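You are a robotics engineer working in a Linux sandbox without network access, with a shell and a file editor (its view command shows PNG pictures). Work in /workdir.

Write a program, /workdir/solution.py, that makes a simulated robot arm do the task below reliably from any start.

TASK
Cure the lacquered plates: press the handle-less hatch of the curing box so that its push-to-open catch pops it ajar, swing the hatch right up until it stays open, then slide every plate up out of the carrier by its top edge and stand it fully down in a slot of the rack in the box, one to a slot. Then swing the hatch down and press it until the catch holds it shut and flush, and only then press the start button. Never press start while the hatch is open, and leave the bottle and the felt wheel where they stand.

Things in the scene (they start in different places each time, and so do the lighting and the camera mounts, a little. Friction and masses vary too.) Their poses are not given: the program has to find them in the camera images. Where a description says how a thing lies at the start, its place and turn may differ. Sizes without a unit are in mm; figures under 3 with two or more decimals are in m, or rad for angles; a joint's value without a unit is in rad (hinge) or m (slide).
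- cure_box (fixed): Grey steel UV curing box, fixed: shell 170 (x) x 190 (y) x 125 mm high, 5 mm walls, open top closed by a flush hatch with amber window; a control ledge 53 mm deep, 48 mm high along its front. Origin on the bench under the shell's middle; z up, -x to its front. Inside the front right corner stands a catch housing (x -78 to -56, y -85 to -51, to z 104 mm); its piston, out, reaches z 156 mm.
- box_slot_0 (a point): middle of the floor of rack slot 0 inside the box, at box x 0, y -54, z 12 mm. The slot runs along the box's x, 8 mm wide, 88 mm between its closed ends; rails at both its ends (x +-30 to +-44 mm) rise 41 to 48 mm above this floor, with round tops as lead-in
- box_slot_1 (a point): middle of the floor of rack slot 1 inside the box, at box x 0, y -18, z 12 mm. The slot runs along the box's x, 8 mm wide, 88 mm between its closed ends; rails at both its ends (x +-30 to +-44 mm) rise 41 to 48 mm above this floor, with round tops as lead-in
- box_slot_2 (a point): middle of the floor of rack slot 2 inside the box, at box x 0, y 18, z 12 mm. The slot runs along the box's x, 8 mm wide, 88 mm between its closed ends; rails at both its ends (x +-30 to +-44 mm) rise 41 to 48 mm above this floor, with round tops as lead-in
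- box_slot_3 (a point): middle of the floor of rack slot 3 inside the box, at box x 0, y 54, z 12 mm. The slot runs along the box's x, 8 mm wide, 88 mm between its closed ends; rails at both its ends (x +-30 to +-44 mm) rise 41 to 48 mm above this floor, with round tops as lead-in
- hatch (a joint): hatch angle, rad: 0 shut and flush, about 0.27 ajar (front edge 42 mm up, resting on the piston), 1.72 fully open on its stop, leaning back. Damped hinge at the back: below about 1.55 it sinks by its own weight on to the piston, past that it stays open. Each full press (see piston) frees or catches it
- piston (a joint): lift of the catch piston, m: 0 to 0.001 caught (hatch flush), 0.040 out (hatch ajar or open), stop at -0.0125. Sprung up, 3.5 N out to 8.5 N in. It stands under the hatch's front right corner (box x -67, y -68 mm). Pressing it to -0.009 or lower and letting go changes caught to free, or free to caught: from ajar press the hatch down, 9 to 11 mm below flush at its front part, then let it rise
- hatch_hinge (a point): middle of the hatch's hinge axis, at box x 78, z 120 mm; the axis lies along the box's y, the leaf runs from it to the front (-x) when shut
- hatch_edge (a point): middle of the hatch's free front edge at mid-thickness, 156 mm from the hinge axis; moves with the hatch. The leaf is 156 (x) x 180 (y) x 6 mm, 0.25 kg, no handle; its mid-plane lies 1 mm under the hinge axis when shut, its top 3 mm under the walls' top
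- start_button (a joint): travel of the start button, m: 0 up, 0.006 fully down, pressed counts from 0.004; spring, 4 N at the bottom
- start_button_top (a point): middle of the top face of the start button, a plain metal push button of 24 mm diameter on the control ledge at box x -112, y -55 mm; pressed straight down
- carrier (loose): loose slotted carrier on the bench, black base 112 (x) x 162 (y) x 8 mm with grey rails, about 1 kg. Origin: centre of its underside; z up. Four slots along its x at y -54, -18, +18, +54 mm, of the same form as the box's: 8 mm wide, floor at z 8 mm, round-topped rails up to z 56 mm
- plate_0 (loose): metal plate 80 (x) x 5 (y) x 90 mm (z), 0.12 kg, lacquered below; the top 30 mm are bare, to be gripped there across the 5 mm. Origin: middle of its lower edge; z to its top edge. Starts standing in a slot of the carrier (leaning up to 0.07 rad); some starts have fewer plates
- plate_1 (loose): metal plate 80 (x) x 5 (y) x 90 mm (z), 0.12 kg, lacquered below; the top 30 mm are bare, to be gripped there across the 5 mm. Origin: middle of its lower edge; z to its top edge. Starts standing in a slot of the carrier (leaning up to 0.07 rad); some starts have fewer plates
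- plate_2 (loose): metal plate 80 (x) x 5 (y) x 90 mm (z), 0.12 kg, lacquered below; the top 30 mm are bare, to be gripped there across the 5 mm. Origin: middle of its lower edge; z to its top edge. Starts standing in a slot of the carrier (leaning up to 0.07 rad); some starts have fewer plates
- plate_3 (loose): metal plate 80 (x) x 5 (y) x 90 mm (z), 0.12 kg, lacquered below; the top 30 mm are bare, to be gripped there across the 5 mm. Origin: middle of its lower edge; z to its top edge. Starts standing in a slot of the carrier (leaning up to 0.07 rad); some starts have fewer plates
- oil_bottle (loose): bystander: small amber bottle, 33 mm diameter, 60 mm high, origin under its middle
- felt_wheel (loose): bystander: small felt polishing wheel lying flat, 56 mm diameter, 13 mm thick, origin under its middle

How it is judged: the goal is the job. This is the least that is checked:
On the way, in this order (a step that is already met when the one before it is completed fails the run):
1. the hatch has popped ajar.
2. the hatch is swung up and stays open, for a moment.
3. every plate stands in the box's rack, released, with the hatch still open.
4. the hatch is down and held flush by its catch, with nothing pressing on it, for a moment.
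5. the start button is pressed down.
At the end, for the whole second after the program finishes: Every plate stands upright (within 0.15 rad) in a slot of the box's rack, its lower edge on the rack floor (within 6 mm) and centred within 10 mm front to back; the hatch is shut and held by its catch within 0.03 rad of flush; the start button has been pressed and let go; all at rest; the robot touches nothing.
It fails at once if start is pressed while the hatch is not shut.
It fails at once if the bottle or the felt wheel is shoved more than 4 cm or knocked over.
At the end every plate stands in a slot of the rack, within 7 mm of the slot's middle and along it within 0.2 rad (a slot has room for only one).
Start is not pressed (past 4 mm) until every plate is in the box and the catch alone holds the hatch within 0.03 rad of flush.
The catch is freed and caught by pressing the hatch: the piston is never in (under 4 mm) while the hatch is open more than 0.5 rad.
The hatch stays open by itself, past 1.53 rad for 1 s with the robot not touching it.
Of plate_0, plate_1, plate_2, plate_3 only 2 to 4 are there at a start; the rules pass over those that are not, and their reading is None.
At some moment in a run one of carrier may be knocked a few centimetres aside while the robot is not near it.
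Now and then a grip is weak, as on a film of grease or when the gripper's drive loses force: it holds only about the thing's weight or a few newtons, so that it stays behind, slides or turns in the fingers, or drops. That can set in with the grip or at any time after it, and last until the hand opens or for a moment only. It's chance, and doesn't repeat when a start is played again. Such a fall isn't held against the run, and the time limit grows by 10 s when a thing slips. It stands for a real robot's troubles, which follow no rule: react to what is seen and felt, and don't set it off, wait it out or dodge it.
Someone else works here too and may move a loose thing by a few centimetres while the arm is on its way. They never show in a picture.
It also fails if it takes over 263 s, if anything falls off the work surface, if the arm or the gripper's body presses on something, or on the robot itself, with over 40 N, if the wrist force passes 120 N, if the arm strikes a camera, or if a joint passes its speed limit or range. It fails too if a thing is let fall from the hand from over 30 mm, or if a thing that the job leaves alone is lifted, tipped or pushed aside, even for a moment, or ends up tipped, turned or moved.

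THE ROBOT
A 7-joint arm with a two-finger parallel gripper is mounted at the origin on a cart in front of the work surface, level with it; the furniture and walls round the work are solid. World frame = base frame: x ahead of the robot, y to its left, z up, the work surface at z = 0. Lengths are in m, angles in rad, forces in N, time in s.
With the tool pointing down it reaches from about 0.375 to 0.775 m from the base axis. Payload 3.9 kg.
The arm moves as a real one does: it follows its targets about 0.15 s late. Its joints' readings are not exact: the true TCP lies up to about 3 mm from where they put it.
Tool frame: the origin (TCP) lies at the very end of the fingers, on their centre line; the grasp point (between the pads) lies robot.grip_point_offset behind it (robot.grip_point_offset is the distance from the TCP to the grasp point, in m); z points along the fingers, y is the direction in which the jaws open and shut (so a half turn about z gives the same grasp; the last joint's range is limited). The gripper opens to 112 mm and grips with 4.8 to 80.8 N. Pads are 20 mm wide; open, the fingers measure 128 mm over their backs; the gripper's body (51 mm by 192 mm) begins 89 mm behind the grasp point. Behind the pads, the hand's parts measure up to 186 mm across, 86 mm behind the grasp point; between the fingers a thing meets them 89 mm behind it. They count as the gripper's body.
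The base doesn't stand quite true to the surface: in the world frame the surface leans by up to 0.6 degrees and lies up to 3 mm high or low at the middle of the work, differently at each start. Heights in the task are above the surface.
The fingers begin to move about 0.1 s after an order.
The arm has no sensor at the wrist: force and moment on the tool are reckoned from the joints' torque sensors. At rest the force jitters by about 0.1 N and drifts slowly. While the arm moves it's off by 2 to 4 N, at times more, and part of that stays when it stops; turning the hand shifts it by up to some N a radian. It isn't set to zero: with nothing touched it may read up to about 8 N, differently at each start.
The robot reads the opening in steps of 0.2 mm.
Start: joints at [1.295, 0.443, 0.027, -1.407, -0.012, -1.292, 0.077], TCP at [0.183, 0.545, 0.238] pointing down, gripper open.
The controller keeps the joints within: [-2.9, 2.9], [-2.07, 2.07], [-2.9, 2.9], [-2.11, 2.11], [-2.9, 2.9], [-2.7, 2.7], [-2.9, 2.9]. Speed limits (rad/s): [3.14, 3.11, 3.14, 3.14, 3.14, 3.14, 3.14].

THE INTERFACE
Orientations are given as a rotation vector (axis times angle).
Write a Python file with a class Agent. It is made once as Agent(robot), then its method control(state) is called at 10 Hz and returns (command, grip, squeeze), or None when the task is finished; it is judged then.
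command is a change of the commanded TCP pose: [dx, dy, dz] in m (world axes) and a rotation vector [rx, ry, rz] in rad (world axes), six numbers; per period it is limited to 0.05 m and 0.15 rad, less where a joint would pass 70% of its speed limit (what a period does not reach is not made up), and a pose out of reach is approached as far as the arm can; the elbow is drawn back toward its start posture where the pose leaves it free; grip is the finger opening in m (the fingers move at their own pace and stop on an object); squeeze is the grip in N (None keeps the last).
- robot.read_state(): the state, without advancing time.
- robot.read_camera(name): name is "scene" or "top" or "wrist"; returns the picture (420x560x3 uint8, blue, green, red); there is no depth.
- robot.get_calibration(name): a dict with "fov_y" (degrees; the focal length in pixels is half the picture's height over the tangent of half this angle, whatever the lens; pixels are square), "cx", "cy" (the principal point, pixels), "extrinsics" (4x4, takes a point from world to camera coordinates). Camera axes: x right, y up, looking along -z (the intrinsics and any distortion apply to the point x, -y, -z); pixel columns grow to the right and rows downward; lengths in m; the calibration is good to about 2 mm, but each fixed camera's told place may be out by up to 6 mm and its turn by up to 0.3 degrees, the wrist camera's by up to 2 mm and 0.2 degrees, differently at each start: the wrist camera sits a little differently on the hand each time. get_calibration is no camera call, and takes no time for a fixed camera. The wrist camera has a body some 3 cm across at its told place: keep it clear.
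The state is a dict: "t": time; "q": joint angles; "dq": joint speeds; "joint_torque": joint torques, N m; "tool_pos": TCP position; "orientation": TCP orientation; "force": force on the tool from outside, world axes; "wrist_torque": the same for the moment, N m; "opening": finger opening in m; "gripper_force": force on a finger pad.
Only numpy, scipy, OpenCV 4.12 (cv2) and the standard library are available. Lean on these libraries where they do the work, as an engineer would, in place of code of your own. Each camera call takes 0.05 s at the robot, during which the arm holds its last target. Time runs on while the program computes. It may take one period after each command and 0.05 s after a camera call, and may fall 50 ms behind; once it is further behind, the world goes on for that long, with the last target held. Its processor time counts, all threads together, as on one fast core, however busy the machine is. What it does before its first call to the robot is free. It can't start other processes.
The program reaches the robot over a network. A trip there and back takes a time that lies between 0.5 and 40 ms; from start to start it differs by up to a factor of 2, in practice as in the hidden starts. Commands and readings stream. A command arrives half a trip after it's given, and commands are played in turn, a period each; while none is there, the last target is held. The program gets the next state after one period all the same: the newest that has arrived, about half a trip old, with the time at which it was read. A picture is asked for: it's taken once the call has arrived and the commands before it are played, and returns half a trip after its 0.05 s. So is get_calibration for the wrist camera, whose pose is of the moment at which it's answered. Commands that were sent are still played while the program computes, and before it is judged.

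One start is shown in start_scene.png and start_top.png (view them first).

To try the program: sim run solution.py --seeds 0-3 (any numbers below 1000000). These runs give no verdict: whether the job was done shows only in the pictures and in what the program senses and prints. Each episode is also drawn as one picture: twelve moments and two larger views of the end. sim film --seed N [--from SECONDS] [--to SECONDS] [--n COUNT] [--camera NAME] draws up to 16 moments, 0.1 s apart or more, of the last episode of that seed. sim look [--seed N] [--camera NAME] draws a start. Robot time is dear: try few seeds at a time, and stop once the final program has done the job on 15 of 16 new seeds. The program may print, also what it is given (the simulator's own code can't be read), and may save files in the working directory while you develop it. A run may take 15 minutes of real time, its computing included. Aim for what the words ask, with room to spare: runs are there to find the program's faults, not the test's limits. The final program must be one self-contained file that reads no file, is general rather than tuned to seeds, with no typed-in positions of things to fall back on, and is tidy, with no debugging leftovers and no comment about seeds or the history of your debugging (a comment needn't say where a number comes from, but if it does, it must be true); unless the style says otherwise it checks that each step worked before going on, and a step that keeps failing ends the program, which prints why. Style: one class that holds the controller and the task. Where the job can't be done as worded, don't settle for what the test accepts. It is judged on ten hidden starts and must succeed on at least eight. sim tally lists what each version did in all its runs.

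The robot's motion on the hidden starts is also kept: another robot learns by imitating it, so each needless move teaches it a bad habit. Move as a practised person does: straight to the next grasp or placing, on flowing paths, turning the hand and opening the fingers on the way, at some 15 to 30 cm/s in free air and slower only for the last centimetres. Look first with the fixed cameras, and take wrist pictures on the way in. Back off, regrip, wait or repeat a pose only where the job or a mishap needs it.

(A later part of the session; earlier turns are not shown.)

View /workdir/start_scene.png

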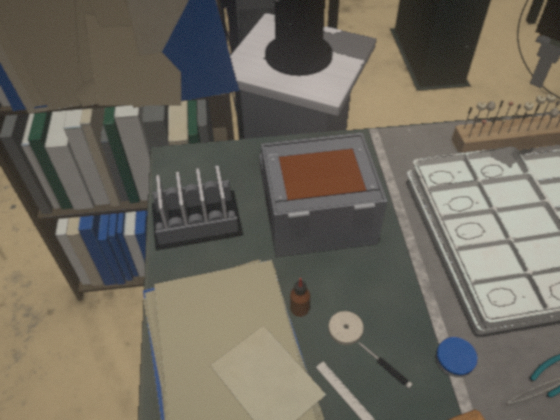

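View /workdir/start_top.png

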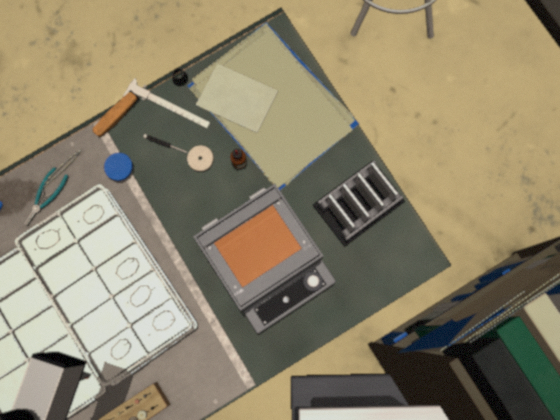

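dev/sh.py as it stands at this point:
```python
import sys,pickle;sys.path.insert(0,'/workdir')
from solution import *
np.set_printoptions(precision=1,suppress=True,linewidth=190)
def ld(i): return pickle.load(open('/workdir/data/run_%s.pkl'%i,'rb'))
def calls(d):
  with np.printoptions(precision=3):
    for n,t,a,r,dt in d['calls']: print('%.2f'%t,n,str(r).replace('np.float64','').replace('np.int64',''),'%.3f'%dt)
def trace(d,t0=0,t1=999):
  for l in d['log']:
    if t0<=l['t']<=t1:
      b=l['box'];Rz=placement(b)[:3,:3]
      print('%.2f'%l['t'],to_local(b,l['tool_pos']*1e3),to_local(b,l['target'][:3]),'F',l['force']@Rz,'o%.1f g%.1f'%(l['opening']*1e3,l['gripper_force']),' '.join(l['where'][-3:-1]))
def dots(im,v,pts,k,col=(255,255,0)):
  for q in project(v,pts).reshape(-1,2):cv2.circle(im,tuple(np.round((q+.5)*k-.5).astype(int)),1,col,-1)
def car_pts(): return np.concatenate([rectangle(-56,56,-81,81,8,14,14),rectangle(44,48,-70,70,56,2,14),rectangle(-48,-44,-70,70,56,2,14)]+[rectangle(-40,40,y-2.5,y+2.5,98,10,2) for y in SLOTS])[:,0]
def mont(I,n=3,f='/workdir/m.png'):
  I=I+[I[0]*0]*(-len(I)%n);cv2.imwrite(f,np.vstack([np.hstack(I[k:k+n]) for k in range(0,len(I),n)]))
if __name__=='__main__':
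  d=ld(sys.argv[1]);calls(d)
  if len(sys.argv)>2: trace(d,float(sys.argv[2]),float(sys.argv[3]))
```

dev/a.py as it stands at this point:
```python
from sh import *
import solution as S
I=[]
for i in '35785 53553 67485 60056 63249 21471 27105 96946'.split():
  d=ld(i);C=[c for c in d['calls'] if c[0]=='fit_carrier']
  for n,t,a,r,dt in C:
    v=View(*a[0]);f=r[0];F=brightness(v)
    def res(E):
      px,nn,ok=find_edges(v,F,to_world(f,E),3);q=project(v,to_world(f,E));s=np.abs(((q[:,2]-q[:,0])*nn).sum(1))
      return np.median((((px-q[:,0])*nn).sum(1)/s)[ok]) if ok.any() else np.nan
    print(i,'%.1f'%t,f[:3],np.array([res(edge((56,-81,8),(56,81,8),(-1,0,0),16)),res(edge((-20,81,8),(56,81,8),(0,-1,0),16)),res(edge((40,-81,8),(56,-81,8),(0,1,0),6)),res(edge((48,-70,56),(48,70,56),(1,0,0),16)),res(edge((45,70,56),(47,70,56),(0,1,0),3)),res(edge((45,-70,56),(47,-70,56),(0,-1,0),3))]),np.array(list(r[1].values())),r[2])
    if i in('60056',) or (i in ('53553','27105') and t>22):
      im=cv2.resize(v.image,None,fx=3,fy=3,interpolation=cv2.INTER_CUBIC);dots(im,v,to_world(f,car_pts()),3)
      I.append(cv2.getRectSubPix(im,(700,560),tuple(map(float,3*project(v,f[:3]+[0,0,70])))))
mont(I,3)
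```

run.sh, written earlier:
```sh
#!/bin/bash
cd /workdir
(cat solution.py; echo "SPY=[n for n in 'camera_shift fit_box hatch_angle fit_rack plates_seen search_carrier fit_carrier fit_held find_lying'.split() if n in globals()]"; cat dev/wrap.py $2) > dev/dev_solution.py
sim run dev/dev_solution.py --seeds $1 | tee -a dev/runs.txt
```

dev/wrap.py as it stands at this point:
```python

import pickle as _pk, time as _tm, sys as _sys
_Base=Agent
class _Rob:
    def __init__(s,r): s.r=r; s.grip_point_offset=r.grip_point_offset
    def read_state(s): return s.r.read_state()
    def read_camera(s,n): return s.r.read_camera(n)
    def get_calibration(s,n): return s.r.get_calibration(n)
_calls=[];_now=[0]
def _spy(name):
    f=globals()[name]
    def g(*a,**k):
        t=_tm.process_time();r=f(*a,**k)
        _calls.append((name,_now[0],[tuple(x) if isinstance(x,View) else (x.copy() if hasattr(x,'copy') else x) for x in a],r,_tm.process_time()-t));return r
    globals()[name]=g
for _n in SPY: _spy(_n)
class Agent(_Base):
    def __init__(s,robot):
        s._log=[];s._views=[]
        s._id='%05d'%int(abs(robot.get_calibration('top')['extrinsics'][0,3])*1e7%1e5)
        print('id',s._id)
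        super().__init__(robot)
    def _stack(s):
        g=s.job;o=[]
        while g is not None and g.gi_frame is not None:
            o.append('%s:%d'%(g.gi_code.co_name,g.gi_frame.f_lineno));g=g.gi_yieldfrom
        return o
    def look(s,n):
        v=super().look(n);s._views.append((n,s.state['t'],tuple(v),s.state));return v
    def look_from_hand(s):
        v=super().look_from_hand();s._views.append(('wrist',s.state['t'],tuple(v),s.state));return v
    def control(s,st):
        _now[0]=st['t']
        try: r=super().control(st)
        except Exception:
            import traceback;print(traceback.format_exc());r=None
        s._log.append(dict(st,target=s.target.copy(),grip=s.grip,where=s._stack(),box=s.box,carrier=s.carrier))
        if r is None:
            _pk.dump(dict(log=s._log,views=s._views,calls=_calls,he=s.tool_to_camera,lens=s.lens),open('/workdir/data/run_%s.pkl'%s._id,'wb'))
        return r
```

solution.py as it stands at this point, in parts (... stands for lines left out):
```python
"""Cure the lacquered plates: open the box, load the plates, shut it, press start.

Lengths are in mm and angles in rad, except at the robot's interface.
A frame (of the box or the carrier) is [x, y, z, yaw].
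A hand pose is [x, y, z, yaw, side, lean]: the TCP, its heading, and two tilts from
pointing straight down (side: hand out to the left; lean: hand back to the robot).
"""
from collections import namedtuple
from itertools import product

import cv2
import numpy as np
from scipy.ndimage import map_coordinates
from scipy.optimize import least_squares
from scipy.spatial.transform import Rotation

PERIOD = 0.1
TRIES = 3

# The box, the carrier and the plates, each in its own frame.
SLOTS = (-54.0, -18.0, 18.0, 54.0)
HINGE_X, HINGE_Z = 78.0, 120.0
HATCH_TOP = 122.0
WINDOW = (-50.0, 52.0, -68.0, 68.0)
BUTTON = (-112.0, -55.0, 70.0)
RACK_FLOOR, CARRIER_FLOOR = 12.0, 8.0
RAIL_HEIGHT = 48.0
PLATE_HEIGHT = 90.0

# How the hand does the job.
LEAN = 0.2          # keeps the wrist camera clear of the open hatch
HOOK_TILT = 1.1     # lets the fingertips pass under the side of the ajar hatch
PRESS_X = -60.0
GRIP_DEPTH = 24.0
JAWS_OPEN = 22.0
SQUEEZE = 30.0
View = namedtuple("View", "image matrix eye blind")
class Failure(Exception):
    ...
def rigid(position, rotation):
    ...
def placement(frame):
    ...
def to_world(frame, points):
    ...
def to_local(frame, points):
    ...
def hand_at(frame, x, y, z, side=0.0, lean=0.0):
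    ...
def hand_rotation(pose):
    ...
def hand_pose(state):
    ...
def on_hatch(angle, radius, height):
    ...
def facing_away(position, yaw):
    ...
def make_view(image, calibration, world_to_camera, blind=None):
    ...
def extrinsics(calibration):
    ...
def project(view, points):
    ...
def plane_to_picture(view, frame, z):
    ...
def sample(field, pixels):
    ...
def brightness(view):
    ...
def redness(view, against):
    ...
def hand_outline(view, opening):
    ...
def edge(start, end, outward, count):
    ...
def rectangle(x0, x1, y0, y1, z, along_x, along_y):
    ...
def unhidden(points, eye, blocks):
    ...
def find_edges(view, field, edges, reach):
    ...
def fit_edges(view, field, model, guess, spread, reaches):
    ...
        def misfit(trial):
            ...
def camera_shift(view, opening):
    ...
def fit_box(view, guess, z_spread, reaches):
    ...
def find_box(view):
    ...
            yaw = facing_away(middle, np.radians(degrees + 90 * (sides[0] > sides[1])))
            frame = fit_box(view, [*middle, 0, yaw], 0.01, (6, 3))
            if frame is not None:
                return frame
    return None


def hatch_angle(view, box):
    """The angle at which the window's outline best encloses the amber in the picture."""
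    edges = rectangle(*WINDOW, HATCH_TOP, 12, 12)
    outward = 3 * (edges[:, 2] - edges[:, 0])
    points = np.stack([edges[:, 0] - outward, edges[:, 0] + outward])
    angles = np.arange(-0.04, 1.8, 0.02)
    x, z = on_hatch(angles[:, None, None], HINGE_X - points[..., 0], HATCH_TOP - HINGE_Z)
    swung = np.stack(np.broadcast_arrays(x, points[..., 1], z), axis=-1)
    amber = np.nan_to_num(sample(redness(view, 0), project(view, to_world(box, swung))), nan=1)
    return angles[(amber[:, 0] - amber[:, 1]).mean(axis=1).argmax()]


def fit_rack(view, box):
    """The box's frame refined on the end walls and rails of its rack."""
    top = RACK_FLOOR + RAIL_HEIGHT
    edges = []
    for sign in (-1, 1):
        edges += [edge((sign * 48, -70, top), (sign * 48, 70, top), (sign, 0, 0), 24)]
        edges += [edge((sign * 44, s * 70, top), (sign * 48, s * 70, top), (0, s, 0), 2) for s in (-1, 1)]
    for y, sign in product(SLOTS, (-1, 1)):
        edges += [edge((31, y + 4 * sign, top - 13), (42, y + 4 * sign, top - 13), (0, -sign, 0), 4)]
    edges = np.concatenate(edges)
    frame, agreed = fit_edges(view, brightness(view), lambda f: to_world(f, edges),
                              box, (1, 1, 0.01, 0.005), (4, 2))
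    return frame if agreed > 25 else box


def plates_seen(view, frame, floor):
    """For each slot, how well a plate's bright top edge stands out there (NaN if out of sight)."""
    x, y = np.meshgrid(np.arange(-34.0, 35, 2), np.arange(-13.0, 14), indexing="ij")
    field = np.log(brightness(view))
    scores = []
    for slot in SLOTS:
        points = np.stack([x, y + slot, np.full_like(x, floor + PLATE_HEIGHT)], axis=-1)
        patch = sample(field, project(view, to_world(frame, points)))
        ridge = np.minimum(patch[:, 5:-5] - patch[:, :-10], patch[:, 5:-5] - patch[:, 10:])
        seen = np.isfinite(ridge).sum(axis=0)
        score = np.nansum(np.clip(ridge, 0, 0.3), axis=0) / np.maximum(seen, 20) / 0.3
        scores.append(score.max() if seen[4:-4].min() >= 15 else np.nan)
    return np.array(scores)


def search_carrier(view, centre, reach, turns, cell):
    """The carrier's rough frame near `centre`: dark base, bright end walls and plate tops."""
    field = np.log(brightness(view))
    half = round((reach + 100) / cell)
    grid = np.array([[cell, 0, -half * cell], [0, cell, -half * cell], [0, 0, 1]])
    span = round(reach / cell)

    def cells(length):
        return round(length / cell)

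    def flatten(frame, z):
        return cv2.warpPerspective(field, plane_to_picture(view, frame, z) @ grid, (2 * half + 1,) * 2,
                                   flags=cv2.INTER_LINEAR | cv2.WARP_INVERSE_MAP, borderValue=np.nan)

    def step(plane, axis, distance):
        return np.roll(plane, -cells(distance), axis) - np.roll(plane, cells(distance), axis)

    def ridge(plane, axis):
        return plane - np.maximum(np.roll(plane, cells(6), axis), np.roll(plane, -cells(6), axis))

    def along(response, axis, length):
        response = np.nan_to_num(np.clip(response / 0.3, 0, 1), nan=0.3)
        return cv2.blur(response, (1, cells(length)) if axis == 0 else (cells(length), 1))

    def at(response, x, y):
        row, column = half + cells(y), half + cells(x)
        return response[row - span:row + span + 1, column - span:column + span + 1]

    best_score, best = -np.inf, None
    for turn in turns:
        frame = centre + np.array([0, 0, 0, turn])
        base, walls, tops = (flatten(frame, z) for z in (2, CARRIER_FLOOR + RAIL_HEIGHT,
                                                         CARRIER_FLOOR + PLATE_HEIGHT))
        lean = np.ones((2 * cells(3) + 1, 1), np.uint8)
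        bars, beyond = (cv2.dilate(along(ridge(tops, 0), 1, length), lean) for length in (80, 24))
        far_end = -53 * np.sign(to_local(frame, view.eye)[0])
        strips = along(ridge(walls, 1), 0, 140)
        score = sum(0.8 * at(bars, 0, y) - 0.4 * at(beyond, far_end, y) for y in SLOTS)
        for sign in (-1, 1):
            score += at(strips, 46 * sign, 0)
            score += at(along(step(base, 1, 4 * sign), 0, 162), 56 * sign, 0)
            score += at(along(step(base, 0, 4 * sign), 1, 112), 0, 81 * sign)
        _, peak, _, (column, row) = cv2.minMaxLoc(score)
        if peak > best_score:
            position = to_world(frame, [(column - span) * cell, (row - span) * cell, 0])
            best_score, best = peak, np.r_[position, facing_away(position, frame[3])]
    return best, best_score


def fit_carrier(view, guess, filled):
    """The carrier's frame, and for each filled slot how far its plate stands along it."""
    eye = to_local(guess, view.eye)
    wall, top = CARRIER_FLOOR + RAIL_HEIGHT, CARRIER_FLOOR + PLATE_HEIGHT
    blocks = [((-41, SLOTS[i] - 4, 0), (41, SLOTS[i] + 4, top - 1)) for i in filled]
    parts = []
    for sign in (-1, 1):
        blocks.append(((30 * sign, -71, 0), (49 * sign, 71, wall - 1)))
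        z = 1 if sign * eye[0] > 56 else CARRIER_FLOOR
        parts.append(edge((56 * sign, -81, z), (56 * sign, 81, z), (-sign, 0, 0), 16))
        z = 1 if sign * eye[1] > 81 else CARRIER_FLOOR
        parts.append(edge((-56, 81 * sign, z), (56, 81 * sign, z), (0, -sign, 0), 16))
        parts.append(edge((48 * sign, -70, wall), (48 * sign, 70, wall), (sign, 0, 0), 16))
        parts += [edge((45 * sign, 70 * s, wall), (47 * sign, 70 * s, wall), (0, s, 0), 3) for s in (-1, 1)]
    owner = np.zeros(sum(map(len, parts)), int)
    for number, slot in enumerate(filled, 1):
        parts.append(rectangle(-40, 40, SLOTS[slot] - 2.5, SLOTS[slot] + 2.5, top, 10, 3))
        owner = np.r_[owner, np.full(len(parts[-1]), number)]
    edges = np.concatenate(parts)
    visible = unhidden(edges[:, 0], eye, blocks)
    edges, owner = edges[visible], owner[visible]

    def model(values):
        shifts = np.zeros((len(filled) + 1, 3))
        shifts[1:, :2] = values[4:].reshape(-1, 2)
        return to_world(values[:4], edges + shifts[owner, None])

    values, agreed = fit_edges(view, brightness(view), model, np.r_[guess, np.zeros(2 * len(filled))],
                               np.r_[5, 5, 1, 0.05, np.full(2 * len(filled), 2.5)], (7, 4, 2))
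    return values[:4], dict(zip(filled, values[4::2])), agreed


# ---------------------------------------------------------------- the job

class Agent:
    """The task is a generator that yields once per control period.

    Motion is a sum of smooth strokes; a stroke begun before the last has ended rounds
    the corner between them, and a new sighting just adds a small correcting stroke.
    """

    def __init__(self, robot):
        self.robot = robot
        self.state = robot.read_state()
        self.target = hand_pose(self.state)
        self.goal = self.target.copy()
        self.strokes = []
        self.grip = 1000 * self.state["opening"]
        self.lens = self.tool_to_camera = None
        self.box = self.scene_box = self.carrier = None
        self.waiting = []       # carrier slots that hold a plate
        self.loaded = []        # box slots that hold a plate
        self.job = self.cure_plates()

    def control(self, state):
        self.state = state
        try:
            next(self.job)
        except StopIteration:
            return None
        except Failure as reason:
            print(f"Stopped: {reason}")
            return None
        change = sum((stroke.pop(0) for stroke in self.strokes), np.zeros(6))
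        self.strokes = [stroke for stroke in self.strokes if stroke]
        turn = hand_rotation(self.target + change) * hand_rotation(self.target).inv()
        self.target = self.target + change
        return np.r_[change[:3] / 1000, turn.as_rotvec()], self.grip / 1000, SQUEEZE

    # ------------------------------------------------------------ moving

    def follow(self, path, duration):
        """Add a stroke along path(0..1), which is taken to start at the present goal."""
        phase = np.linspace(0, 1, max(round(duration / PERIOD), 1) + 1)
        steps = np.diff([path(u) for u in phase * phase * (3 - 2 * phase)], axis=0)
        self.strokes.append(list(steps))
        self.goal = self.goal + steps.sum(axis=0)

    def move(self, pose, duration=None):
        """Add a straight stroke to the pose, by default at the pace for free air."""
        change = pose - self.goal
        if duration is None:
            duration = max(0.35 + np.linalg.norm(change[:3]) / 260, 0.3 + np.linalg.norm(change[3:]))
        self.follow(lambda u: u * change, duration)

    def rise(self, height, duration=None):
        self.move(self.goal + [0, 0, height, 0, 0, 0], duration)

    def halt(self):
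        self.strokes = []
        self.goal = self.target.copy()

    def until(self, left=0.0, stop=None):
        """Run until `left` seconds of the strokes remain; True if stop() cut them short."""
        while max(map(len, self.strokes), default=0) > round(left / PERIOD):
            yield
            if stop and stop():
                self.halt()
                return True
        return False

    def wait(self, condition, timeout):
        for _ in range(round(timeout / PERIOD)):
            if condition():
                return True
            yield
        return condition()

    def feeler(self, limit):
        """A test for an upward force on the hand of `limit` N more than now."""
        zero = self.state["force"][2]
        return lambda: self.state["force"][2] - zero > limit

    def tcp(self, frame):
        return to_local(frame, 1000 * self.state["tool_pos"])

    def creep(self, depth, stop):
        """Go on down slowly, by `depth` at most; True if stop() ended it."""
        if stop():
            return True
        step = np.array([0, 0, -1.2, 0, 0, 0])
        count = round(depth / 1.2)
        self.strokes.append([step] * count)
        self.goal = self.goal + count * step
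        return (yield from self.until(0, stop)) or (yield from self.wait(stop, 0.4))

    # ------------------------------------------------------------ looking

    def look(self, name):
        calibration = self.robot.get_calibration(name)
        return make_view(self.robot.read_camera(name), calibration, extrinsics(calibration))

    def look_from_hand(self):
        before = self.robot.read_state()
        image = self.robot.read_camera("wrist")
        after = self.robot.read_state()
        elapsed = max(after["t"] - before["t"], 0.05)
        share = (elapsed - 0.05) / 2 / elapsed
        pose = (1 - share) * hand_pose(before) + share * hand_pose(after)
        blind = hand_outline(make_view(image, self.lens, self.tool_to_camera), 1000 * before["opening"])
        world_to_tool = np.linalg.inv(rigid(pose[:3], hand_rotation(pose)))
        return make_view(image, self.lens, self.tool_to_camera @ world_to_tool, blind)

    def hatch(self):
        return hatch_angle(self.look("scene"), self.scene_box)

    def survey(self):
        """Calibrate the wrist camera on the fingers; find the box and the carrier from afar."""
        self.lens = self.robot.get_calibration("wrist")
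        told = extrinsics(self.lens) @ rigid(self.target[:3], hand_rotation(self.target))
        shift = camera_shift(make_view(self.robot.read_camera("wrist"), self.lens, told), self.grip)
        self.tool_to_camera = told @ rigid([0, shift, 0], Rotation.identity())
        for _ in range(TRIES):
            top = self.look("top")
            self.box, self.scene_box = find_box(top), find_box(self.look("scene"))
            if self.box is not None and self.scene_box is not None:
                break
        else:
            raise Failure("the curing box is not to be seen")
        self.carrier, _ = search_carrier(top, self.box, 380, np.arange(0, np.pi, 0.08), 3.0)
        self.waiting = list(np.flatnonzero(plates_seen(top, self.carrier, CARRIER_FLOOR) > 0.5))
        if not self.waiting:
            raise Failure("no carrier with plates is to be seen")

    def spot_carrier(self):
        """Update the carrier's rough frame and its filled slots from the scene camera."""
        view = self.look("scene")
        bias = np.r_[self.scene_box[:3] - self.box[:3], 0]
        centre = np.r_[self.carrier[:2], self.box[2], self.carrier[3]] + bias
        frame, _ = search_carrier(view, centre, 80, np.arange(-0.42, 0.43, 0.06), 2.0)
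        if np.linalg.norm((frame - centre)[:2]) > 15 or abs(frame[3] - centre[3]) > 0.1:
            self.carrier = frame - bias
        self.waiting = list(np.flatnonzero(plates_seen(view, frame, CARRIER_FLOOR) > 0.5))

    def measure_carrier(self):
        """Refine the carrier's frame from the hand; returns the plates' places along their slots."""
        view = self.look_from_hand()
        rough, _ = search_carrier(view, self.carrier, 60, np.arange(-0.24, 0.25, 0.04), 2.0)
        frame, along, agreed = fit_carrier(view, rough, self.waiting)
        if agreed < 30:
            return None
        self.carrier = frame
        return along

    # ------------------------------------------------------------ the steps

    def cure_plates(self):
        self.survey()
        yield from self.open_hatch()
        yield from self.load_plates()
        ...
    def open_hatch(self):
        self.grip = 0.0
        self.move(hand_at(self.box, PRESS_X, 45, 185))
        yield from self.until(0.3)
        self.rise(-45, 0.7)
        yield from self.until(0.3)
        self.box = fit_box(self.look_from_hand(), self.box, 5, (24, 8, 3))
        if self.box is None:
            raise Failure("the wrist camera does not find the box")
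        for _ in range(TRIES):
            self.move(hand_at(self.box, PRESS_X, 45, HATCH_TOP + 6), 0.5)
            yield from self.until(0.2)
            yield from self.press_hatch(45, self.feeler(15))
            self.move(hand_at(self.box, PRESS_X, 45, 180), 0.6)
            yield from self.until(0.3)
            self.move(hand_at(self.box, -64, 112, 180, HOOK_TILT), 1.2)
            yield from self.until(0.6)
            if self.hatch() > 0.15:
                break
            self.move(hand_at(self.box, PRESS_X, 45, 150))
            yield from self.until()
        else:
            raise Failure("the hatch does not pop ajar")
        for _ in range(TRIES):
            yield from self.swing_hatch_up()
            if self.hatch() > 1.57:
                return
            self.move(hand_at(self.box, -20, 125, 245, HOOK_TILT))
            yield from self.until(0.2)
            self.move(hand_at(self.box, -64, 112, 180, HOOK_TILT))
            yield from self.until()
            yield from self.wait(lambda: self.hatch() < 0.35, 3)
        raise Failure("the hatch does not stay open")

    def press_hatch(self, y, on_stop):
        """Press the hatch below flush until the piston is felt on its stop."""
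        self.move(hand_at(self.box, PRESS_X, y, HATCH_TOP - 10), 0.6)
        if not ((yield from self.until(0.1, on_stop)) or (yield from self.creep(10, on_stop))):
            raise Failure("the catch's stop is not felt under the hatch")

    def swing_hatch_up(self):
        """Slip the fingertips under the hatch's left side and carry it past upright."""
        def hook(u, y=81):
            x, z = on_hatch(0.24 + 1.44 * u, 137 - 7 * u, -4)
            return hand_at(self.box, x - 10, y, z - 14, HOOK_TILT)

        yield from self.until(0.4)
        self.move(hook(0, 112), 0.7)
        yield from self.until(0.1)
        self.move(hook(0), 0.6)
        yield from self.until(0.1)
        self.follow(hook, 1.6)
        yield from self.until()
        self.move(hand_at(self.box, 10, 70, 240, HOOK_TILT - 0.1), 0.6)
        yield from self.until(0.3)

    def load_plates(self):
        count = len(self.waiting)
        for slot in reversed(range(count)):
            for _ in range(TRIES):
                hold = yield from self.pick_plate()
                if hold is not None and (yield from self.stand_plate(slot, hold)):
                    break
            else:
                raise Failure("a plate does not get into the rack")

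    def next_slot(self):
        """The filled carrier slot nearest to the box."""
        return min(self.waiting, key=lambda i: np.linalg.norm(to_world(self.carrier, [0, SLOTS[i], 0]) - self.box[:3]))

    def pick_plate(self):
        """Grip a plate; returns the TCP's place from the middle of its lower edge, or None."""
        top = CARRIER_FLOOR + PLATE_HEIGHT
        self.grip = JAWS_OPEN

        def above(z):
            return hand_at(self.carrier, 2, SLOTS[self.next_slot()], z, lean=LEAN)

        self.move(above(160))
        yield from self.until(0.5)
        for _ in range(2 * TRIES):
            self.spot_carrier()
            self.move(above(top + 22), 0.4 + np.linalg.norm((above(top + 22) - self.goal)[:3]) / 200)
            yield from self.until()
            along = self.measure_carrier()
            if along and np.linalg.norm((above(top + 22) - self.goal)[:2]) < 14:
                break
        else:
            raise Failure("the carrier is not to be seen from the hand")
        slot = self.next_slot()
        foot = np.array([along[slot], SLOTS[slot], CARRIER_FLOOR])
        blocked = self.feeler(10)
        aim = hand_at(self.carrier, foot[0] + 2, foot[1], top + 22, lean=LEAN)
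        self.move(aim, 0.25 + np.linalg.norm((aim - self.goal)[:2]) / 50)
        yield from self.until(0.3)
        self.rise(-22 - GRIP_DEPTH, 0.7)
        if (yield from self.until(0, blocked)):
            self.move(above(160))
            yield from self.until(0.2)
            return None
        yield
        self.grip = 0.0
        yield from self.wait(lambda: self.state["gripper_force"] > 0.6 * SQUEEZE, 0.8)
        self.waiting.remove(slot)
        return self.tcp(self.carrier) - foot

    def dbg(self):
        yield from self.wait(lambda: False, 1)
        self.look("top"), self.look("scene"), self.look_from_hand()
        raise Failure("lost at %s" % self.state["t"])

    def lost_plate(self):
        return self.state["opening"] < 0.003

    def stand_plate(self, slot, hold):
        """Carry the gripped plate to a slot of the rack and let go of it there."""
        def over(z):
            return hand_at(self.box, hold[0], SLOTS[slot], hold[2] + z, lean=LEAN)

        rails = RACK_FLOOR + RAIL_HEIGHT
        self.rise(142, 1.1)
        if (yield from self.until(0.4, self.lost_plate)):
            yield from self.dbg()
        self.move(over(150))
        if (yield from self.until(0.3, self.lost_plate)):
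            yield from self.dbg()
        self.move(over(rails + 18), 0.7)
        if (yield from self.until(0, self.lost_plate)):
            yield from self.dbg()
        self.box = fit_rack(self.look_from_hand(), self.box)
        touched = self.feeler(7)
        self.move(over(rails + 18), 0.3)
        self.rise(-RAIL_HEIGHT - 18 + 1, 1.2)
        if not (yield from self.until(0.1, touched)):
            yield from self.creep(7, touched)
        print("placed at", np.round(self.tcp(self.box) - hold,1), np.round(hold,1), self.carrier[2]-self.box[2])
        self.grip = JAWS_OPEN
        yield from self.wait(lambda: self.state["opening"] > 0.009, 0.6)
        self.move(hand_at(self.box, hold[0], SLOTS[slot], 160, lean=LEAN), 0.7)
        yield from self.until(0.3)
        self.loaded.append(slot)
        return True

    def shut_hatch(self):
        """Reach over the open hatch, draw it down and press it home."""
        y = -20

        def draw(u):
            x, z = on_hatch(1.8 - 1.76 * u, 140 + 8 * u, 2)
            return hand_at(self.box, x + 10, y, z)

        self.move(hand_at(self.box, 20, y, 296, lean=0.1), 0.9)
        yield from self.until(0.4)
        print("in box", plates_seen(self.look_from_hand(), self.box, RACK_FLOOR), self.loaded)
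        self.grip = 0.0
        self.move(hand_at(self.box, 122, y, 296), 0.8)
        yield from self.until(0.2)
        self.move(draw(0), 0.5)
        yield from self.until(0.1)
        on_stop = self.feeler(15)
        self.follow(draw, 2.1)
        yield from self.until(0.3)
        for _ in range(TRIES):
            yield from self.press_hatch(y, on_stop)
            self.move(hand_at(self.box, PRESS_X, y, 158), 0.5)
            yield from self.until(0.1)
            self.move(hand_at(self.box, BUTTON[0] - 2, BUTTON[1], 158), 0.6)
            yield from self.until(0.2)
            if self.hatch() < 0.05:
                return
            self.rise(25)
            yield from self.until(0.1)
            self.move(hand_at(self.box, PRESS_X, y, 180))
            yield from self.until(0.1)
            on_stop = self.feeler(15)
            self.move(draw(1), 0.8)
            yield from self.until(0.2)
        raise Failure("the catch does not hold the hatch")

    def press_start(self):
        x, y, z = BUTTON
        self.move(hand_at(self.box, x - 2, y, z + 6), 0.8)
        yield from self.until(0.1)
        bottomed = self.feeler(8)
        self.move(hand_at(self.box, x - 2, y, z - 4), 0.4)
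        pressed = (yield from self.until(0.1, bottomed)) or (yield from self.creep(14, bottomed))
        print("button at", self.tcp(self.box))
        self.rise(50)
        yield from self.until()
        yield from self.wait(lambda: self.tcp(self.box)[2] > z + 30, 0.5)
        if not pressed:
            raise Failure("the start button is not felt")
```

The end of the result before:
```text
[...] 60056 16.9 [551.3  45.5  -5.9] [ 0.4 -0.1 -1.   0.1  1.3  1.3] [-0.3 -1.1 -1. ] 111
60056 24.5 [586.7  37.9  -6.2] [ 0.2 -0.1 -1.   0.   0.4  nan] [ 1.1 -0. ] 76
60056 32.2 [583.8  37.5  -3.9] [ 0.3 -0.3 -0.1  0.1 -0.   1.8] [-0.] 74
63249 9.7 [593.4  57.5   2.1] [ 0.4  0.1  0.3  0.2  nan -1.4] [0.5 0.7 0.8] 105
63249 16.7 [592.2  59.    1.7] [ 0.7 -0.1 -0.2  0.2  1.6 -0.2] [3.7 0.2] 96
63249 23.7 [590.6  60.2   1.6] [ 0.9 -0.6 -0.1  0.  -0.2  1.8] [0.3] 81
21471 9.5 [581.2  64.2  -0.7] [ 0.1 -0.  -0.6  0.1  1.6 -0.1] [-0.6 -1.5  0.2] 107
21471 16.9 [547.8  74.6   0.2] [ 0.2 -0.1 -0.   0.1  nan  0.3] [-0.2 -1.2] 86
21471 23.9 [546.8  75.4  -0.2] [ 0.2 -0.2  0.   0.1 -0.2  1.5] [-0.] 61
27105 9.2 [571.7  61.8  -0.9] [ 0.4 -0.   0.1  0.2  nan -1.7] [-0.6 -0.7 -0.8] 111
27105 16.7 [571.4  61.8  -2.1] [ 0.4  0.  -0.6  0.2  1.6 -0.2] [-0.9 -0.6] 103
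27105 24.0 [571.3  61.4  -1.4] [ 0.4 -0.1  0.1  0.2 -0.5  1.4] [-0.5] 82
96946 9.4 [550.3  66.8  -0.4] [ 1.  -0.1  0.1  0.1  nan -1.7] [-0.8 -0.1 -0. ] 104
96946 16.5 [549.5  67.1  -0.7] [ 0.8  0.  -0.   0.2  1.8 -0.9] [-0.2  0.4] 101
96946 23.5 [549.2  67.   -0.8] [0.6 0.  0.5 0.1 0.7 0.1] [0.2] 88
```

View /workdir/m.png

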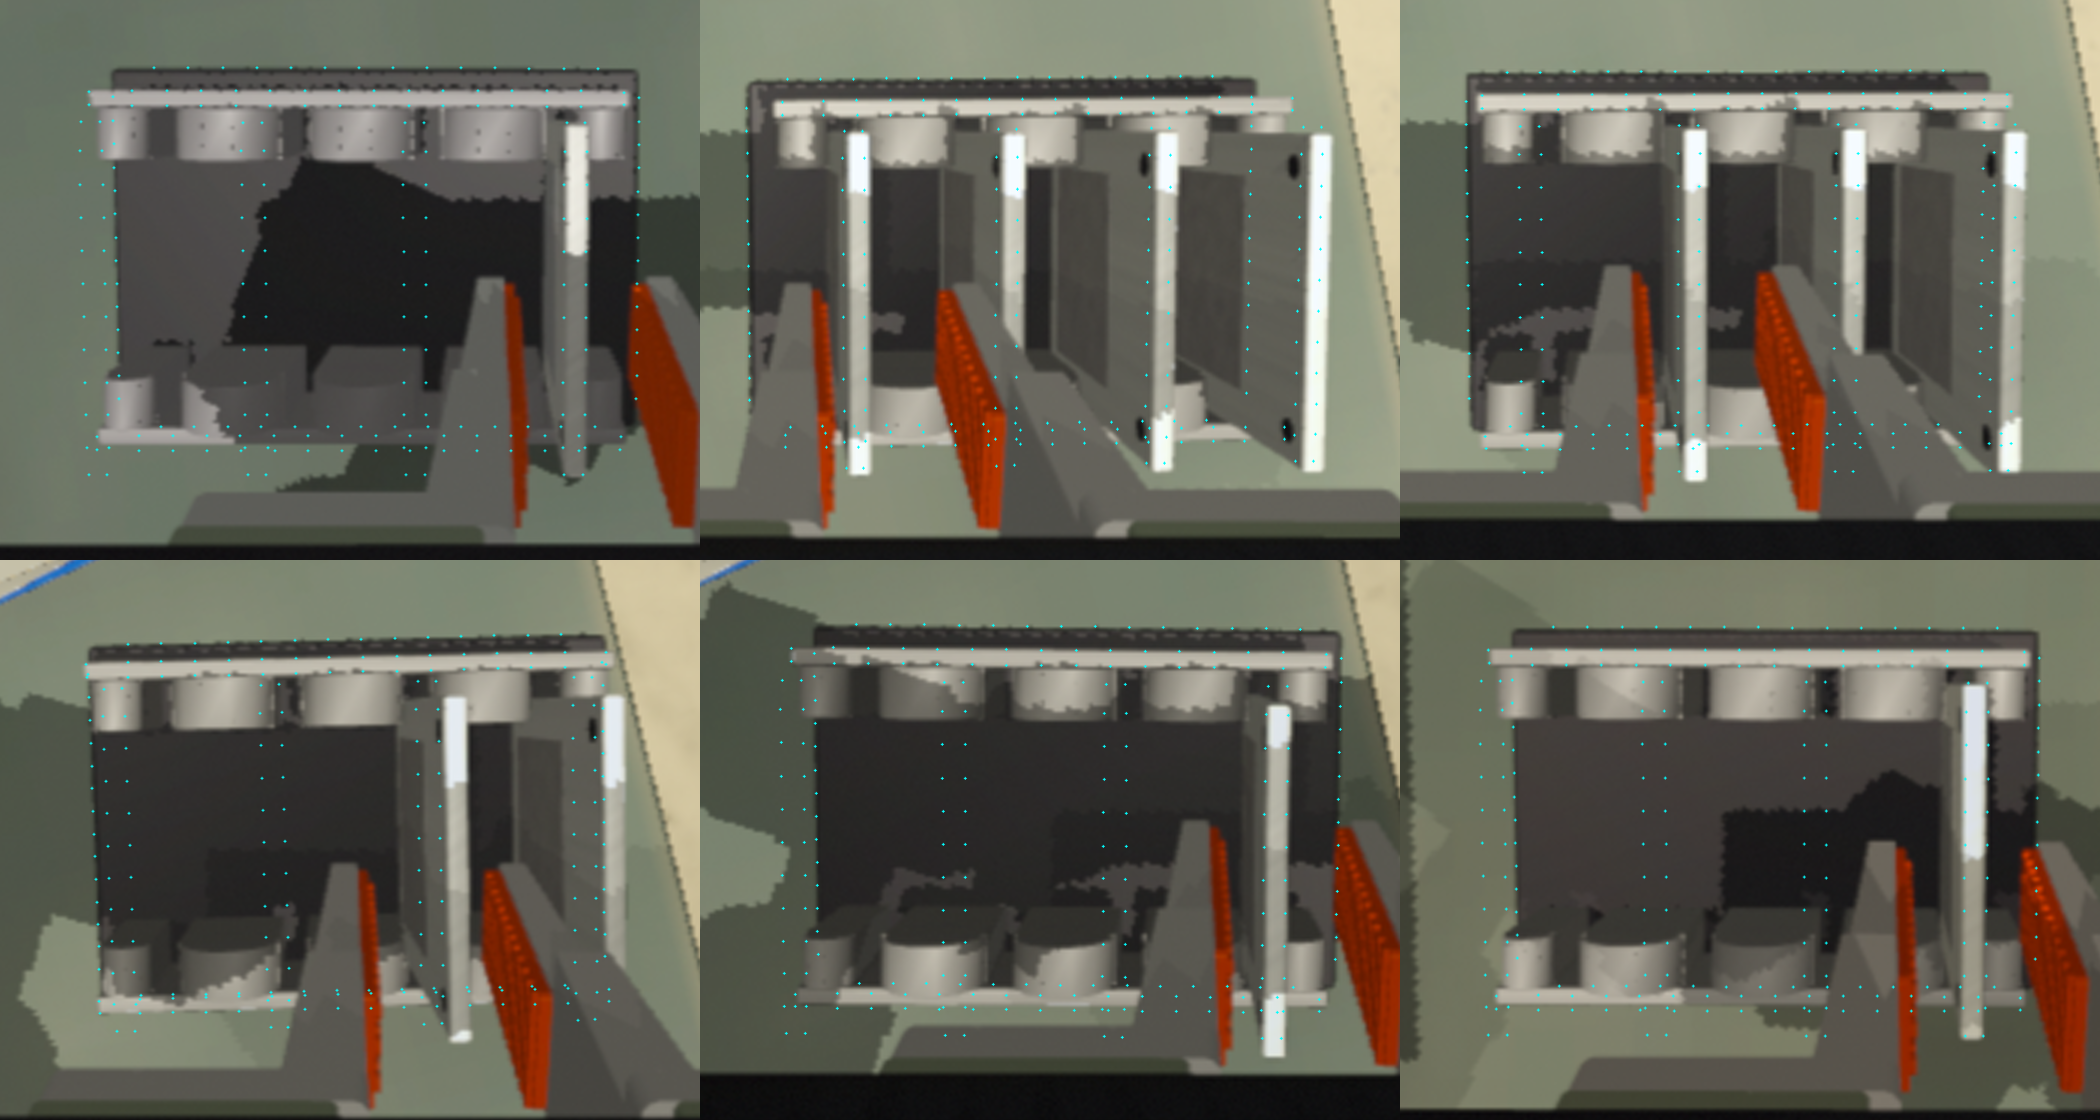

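```bash
cd /workdir; python3 - <<'E'
s=open('solution.py').read()
def between(a,b,new):
    global s
    i=s.index(a);j=s.index(b,i) if b else len(s);s=s[:i]+new+s[j:]
between("def hatch_angle","def fit_rack",'''def hatch_angle(view, box):
    """The angle at which the hatch's window best covers the amber in the picture."""
    angles = np.arange(-0.04, 1.8, 0.02)
    along, across = np.meshgrid(np.linspace(*WINDOW[:2], 40), np.linspace(*WINDOW[2:], 12))
    x, z = on_hatch(angles[:, None, None], HINGE_X - along, HATCH_TOP - HINGE_Z)
    pixels = project(view, to_world(box, np.stack(np.broadcast_arrays(x, across, z), axis=-1)))
    amber = np.clip(np.nan_to_num(sample(redness(view, 0), pixels), nan=1) - 1.25, -0.1, 0.1)
    areas = [cv2.contourArea(grid[[0, 0, -1, -1], [0, -1, -1, 0]].astype(np.float32)) for grid in pixels]
    return angles[np.argmax(amber.mean(axis=(1, 2)) * areas)]


''')
between("def plates_seen","def search_carrier",'''def top_edge_patch(view, frame, slot, floor, reach):
    """Log brightness at the height of a plate's top: a row per 0.5 along the slot, a column per 1 across."""
    x, y = np.meshgrid(np.arange(-reach, reach + 0.1, 0.5), np.arange(-13.0, 14), indexing="ij")
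    points = np.stack([x, y + SLOTS[slot], np.full_like(x, floor + PLATE_HEIGHT)], axis=-1)
    return np.log(sample(brightness(view), project(view, to_world(frame, points))))


def ridge_scores(patch):
    """For each column of the patch, 0..1 for standing out as a bright bar; NaN if out of sight."""
    ridge = np.minimum(patch[:, 5:-5] - patch[:, :-10], patch[:, 5:-5] - patch[:, 10:])
    seen = np.isfinite(ridge).sum(axis=0)
    return np.nansum(np.clip(ridge / 0.2, 0, 1), axis=0) / np.where(seen > len(patch) / 3, seen, np.nan)


def plates_seen(view, frame, floor):
    """For each slot, how well a plate's top edge stands out there; NaN if out of sight."""
    scores = np.array([ridge_scores(top_edge_patch(view, frame, slot, floor, 34)) for slot in range(len(SLOTS))])
    best = np.nan_to_num(scores).max(axis=1)
    return np.where((best > 0.5) | np.isfinite(scores[:, 4:-4]).all(axis=1), best, np.nan)


def plate_ends(view, frame, slot, floor):
    """How far a standing plate is from the middle along its slot, and how clearly its ends show."""
    patch = top_edge_patch(view, frame, slot, floor, 48)
    scores = cv2.blur(np.nan_to_num(ridge_scores(patch[24:-24]))[None], (3, 1))[0]
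    column = 5 + scores.argmax()
    bar = patch[:, column - 1:column + 2].mean(axis=1)
    rise = np.nan_to_num(bar[4:] - bar[:-4])
    contrast = rise[:29] - rise[-29:]
    weights = np.clip(contrast - 0.7 * contrast.max(), 0, None) * (abs(np.arange(29) - contrast.argmax()) < 4)
    return np.average(np.linspace(-7, 7, 29), weights=weights + 1e-9), contrast.max()


''')
s=s.replace('''"""The carrier's frame, and for each filled slot how far its plate stands along it."""''','''"""The carrier's frame from the edges of its base, its end walls and its plates, or None."""''')
s=s.replace("return values[:4], dict(zip(filled, values[4::2])), agreed","return values[:4] if agreed > 30 else None")
s=s.replace("edge((45 * sign, 70 * s, wall), (47 * sign, 70 * s, wall), (0, s, 0), 3)","edge((45 * sign, 71 * s, wall), (47 * sign, 71 * s, wall), (0, s, 0), 3)")
s=s.replace("z = 1 if sign * eye[0] > 56 else CARRIER_FLOOR","z = 1 if sign * eye[0] > 56 else CARRIER_FLOOR - 1").replace("z = 1 if sign * eye[1] > 81 else CARRIER_FLOOR","z = 1 if sign * eye[1] > 81 else CARRIER_FLOOR - 1")
s=s.replace("HATCH_TOP = 122.0\n","HATCH_TOP = 122.0\nHATCH_PRESSED = 110.5   # fingertip height at PRESS_X with the piston on its stop\n")
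between("    def measure_carrier","    # ------------------------------------------------------------ the steps",'''    def measure_plate(self, slot):
        """Refine the carrier's frame from the hand; returns the middle of a plate's lower edge in it."""
        view = self.look_from_hand()
        rough, _ = search_carrier(view, self.carrier, 60, np.arange(-0.24, 0.25, 0.04), 2.0)
        frame = fit_carrier(view, rough, self.waiting)
        if frame is None:
            return None
        self.carrier = frame
        along, clarity = plate_ends(view, frame, slot, CARRIER_FLOOR)
        return np.array([along, SLOTS[slot], CARRIER_FLOOR]) if clarity > 0.15 else None

    def check_rack(self):
        """Update the list of loaded slots; one that the hand hides stays as it was."""
        view = self.look_from_hand()
        scores = plates_seen(view, self.box, RACK_FLOOR)
        self.loaded = [slot for slot, score in enumerate(scores)
                       if score > 0.5 or np.isnan(score) and slot in self.loaded]

''')
s=s.replace('''            yield from self.press_hatch(45, self.feeler(13))
''','').replace('''            yield from self.press_hatch(45, self.feeler(15))
''','''            yield from self.press_hatch(45, self.feeler())
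''')
between("    def feeler","    def tcp",'''    def feeler(self):
        """A gauge of how much harder the hand is pushed up than now, in N."""
        zero = np.mean(self.forces)
        return lambda: self.forces[-1] - zero

''')
s=s.replace("from collections import namedtuple","from collections import deque, namedtuple")
s=s.replace("        self.strokes = []\n        self.grip","        self.strokes = []\n        self.forces = deque(maxlen=3)\n        self.grip")
s=s.replace("        self.state = state\n","        self.state = state\n        self.forces.append(state[\"force\"][2])\n")
between("    def press_hatch","    def swing_hatch_up",'''    def press_hatch(self, y, push):
        """Press the hatch below flush until the piston is felt on its stop."""
        def on_stop():
            return push() > (14 if self.tcp(self.box)[2] < HATCH_TOP - 6 else 30)

        self.move(hand_at(self.box, PRESS_X, y, HATCH_PRESSED + 2), 0.6)
        felt = (yield from self.until(0.1, on_stop)) or (yield from self.creep(12, on_stop))
        error = self.tcp(self.box)[2] - HATCH_PRESSED
        if not felt or abs(error) > 6:
            self.rise(50)
            yield from self.until()
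            raise Failure("the catch's stop is not felt under the hatch")
        # Touch gives the height better than the wrist camera does: correct the box and the camera.
        self.box = self.box + [0, 0, error, 0]
        self.tool_to_camera = self.tool_to_camera @ rigid([0, 0, error], Rotation.identity())

''')
s=s.replace("on_hatch(0.24 + 1.44 * u, 137 - 7 * u, -4)","on_hatch(0.27 + 1.41 * u, 137 - 7 * u, -4)")
between("    def load_plates","    def shut_hatch",'''    def load_plates(self):
        count, mishaps = len(self.waiting), 0
        while len(self.loaded) < count:
            free = [slot for slot in range(len(SLOTS)) if slot not in self.loaded]
            slot = free[count - len(self.loaded) - 1]
            hold = yield from self.pick_plate()
            if hold is not None and (yield from self.carry_plate(slot, hold)):
                if (yield from self.stand_plate(slot, hold)):
                    continue
            mishaps += 1
            print("mishap", self.state["t"])
            if mishaps > 2 * TRIES:
                raise Failure("the plates keep slipping")
            yield from self.take_stock(count)

    def take_stock(self, count):
        """After a mishap, draw the hand up and see where the plates are now."""
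        self.grip = JAWS_OPEN
        self.rise(max(150 - self.goal[2], 0), 0.6)
        yield from self.until()
        yield from self.wait(lambda: False, 0.3)
        self.spot_carrier()
        if len(self.waiting) + len(self.loaded) == count:
            return
        self.move(hand_at(self.box, 0, -10, 190, lean=LEAN))
        yield from self.until()
        yield from self.wait(lambda: False, 0.3)
        self.check_rack()
        self.spot_carrier()
        self.look("top")
        if len(self.waiting) + len(self.loaded) != count:
            raise Failure("a plate has fallen and stands in no slot")

    def pick_plate(self):
        """Grip the plate nearest to the box; returns the TCP's place from the middle of its lower edge."""
        top = CARRIER_FLOOR + PLATE_HEIGHT

        def nearest():
            return min(self.waiting, key=lambda i: abs(SLOTS[i] - to_local(self.carrier, self.box[:3])[1]))

        def above(z, along=0.0):
            return hand_at(self.carrier, along + 2, SLOTS[nearest()], z, lean=LEAN)

        def way_to(pose):
            return np.linalg.norm((pose - self.goal)[:3])

        self.grip = JAWS_OPEN
        self.move(above(160))
        yield from self.until(0.5)
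        for _ in range(TRIES + 1):
            self.spot_carrier()
            if not self.waiting:
                return None
            self.move(above(top + 22), 0.4 + way_to(above(top + 22)) / 200)
            yield from self.until()
            foot = self.measure_plate(nearest())
            if foot is not None and way_to(above(top + 22)) < 14:
                break
        else:
            raise Failure("the next plate is not to be seen from the hand")
        aim = above(top + 22, foot[0])
        self.move(aim, 0.25 + way_to(aim) / 50)
        yield from self.until(0.3)
        push = self.feeler()
        self.rise(-22 - GRIP_DEPTH, 0.7)
        if (yield from self.until(0, lambda: push() > 8)):
            return None
        yield
        self.grip = 0.0
        yield from self.wait(lambda: self.state["opening"] < 0.007, 0.8)
        if not 0.003 < self.state["opening"] < 0.007:
            return None
        self.waiting.remove(nearest())
        return self.tcp(self.carrier) - foot

    def hand_empty(self):
        return self.state["opening"] < 0.003

    def over_slot(self, slot, hold, z):
        """The hand pose that puts the held plate's lower edge at height z in line with a slot."""
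        return hand_at(self.box, hold[0], SLOTS[slot], hold[2] + z, lean=LEAN)

    def carry_plate(self, slot, hold):
        """Slide the plate out of the carrier and bring it over its slot; False if it is lost."""
        self.rise(15, 0.5)
        yield from self.until(0.3)
        self.rise(125, 1.0)
        if (yield from self.until(0.4, self.hand_empty)):
            return False
        self.move(self.over_slot(slot, hold, 148))
        if (yield from self.until(0.3, self.hand_empty)):
            return False
        self.move(self.over_slot(slot, hold, RACK_FLOOR + RAIL_HEIGHT + 18), 0.7)
        return not (yield from self.until(0, self.hand_empty))

    def stand_plate(self, slot, hold):
        """Lower the plate to the floor of the slot and let go; True if it is seen to stand there."""
        self.box = fit_rack(self.look_from_hand(), self.box)
        self.move(self.over_slot(slot, hold, RACK_FLOOR + RAIL_HEIGHT + 18), 0.3)
        push = self.feeler()

        def height():
            return self.tcp(self.box)[2] - hold[2] - RACK_FLOOR

        def touched():
            return self.hand_empty() or push() > (3 if height() < 5 else 7)

        self.rise(-RAIL_HEIGHT - 18, 1.2)
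        if not (yield from self.until(0.1, touched)):
            yield from self.creep(5, touched)
        print("placed at", round(height(),1), round(push(),1), round(self.state["gripper_force"]), np.round(hold,1), round(self.carrier[2]-self.box[2],1))
        if height() > GRIP_DEPTH + 2 and not self.hand_empty():
            self.look_from_hand()
            raise Failure("jam")
        self.grip = JAWS_OPEN
        yield from self.wait(lambda: self.state["opening"] > 0.009, 0.6)
        self.move(hand_at(self.box, hold[0], SLOTS[slot], 160, lean=LEAN), 0.7)
        yield from self.until(0.2)
        self.check_rack()
        return slot in self.loaded

''')
s=s.replace('''        print("in box", plates_seen(self.look_from_hand(), self.box, RACK_FLOOR), self.loaded)
''','')
s=s.replace("on_stop = self.feeler(15)","push = self.feeler()").replace("self.press_hatch(y, on_stop)","self.press_hatch(y, push)")
between("        bottomed = self.feeler(8)","        self.rise(50)\n        yield from self.until()\n        yield from self.wait",'''        push = self.feeler()

        def bottomed():
            return push() > 7

        self.move(hand_at(self.box, x - 2, y, z - 4), 0.5)
        pressed = (yield from self.until(0.1, bottomed)) or (yield from self.creep(8, bottomed))
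        print("button at", self.tcp(self.box))
''')
open('solution.py','w').write(s)
w=open('dev/wrap.py').read()
w=w.replace("_pk.dump(dict(log=s._log,views=s._views,calls=_calls,he=s.tool_to_camera,lens=s.lens),open('/workdir/data/run_%s.pkl'%s._id,'wb'))","_pk.dump(dict(log=s._log,views=s._views[:45],calls=_calls if len(s._views)<45 else [],he=s.tool_to_camera,lens=s.lens),open('/workdir/data/run_%s.pkl'%s._id,'wb'))")
open('dev/wrap.py','w').write(w)
E
sed -i 's/fit_held/plate_ends fit_held/' dev/run.sh
cd dev; cat > a.py <<'E'
from sh import *
np.set_printoptions(precision=2)
for i in '51550b 35785 53553 67485 60056 63249 21471 27105 96946'.split():
  d=ld(i);V=[View(*v[2]) for v in d['views'] if v[0]=='scene'];sb=find_box(V[0]);print(i,np.array([hatch_angle(v,sb) for v in V]))
  for n,t,a,r,dt in d['calls']:
    if n=='fit_carrier':
      v=View(*a[0]);f=fit_carrier(v,a[1],a[2]);print('  ',f-r[0],np.array(plate_ends(v,f,max(a[2]),8)),round(r[1][max(a[2])],2))
    if n=='plates_seen':
      v=View(*a[0]);print('      ',plates_seen(v,*a[1:]), [np.array(plate_ends(v,a[1],k,12)) for k in range(4)] if a[2]==12 else '')
E
python3 a.py
```

```text
51550b [-0.02  0.44  1.7   1.72  1.72  1.7 ]
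35785 [0.08 0.4  1.7  1.72 1.72 1.72 1.72 1.72 0.08]
       [1. 1. 1. 1.] 
       [1. 1. 1. 1.] 
   [ 0.03  0.01 -2.39 -0.  ] [0.48 0.73] 0.41
       [1.   1.   0.7  0.61] 
   [-0.09  0.04 -2.87 -0.  ] [0.61 0.74] 0.65
       [1.   1.   1.   0.16] 
   [-0.24  0.37 -0.85  0.  ] [-0.87  1.05] -0.95
       [1.   1.   0.07 0.15] 
   [-0.17  0.32 -1.7   0.  ] [-0.35  1.06] -0.24
       [1.   0.08 0.04 0.12] 
   [ 0.37 -0.5  -1.43  0.  ] [-0.66  0.79] -0.21
       [0.79 1.   0.84 1.  ] [array([0.85, 1.54]), array([0.71, 0.58]), array([1.01, 0.31]), array([0.46, 0.5 ])]
53553 [-0.02  0.12  1.72  1.72  1.7   1.72  0.1 ]
       [1.   1.   1.   0.03] 
       [1.   1.   1.   0.06] 
   [ 0.03 -0.29  3.33  0.  ] [-0.94  1.05] -1.29
       [1.   1.   0.05 0.04] 
   [-2.96  6.58  0.71 -0.  ] [-0.85  0.92] 0.02
       [1.   0.05 0.05 0.03] 
   [ 0.36 -0.45 -2.36  0.  ] [-0.73  1.17] -0.48
       [0.77 1.   0.73 0.25] [array([1.76, 1.79]), array([-0.09,  0.71]), array([-6.49,  0.59]), array([-5.27,  0.44])]
67485 [-0.04  0.24  1.74  1.74  1.74  1.74 -0.02]
       [0.18 1.   1.   1.  ] 
       [0.09 1.   1.   1.  ] 
   [-0.02 -0.06  0.75  0.  ] [0.82 1.69] 0.73
       [0.08 1.   1.   0.03] 
   [-0.03 -0.    0.95  0.  ] [1.06 1.65] 0.9
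       [0.09 1.   0.03 0.05] 
   [-0.01 -0.01  0.3  -0.  ] [-0.37  1.63] -0.37
       [0.8  0.9  0.76 0.18] [array([0.99, 1.68]), array([1.19, 0.61]), array([1.31, 0.65]), array([4.69, 0.31])]
60056 [-0.04  0.2   1.72  1.72  1.72  1.72  1.72 -0.02]
       [1. 1. 1. 1.] 
       [1. 1. 1. 1.] 
   [-0.06 -0.04  1.85  0.  ] [-0.48  1.32] -0.62
       [1.   1.   1.   0.05] 
   [-0.01  0.01  0.64  0.  ] [-1.23  1.08] -0.98
       [1.   1.   0.05 0.06] 
   [ 0.03 -0.18  0.74 -0.  ] [5.98 1.16] -0.0
       [1.   0.06 0.1  0.06] 
   [ 0.32 -0.85 -3.32  0.  ] [-4.89  1.22] -0.0
       [0.54 0.99 0.67 0.84] [array([-2.22,  2.51]), array([-2.15,  0.65]), array([1.62, 0.67]), array([2.78, 0.4 ])]
63249 [-0.04  0.16  1.72  1.74  1.74  1.74 -0.04]
       [1.   0.05 1.   1.  ] 
       [1.   0.05 1.   1.  ] 
   [-0.03  0.02  0.01  0.  ] [1.02 1.17] 0.84
       [1.   0.05 1.   0.25] 
   [-0.22  0.27 -0.21  0.  ] [0.24 1.3 ] 0.18
       [1.   0.05 0.04 0.13] 
   [ 0.4  -0.44 -1.88  0.  ] [-0.31  0.98] 0.29
       [0.82 1.   0.93 0.18] [array([1.85, 1.96]), array([1.93, 0.61]), array([1.83, 0.57]), array([4.19, 0.25])]
21471 [-0.04  0.14  1.74  1.72  1.72  1.78 -0.04]
       [1.   1.   1.   0.06] 
       [1.   1.   1.   0.17] 
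   [-0.08  0.13  0.09  0.  ] [0.35 1.22] 0.17
       [1.   0.87 0.05 0.07] 
   [-0.04  0.04  0.69  0.  ] [-0.23  1.19] -1.24
       [1.   0.08 0.09 0.16] 
   [-0.04  0.02  1.09 -0.  ] [0.58 1.21] -0.0
       [0.63 1.   0.79 0.15] [array([0.89, 2.48]), array([1.55, 0.85]), array([1.33, 0.5 ]), array([-3.65,  0.43])]
27105 [-0.04  0.16  1.7   1.72  1.76  1.74 -0.04]
       [1.   0.11 1.   1.  ] 
       [1.   0.04 1.   1.  ] 
   [ 0.01  0.03 -0.02 -0.  ] [-0.78  1.33] -0.78
       [1.   0.05 1.   0.02] 
   [-0.07  0.14  0.29 -0.  ] [-0.56  1.16] -0.63
       [1.   0.03 0.04 0.03] 
   [ 0.32 -0.32 -2.17 -0.  ] [-0.95  1.3 ] -0.54
       [0.79 1.   0.48 0.17] [array([0.89, 2.45]), array([1.56, 0.69]), array([0.3 , 0.43]), array([5.31, 0.51])]
96946 [ 0.    0.14  1.72  1.74  1.74  1.72 -0.02]
       [0.22 1.   1.   1.  ] 
       [0.11 1.   1.   1.  ] 
   [-0.01 -0.04  0.97  0.  ] [0.41 1.21] -0.04
       [0.12 1.   1.   0.07] 
   [-0.02 -0.01  1.07  0.  ] [0.57 1.31] 0.39
       [0.09 1.   0.05 0.07] 
   [-0.03  0.31 -1.85  0.  ] [-0.17  1.21] 0.18
       [0.81 1.   0.87 0.17] [array([0.98, 1.6 ]), array([2.06, 0.59]), array([2.23, 0.6 ]), array([0.7, 0.5])]
```

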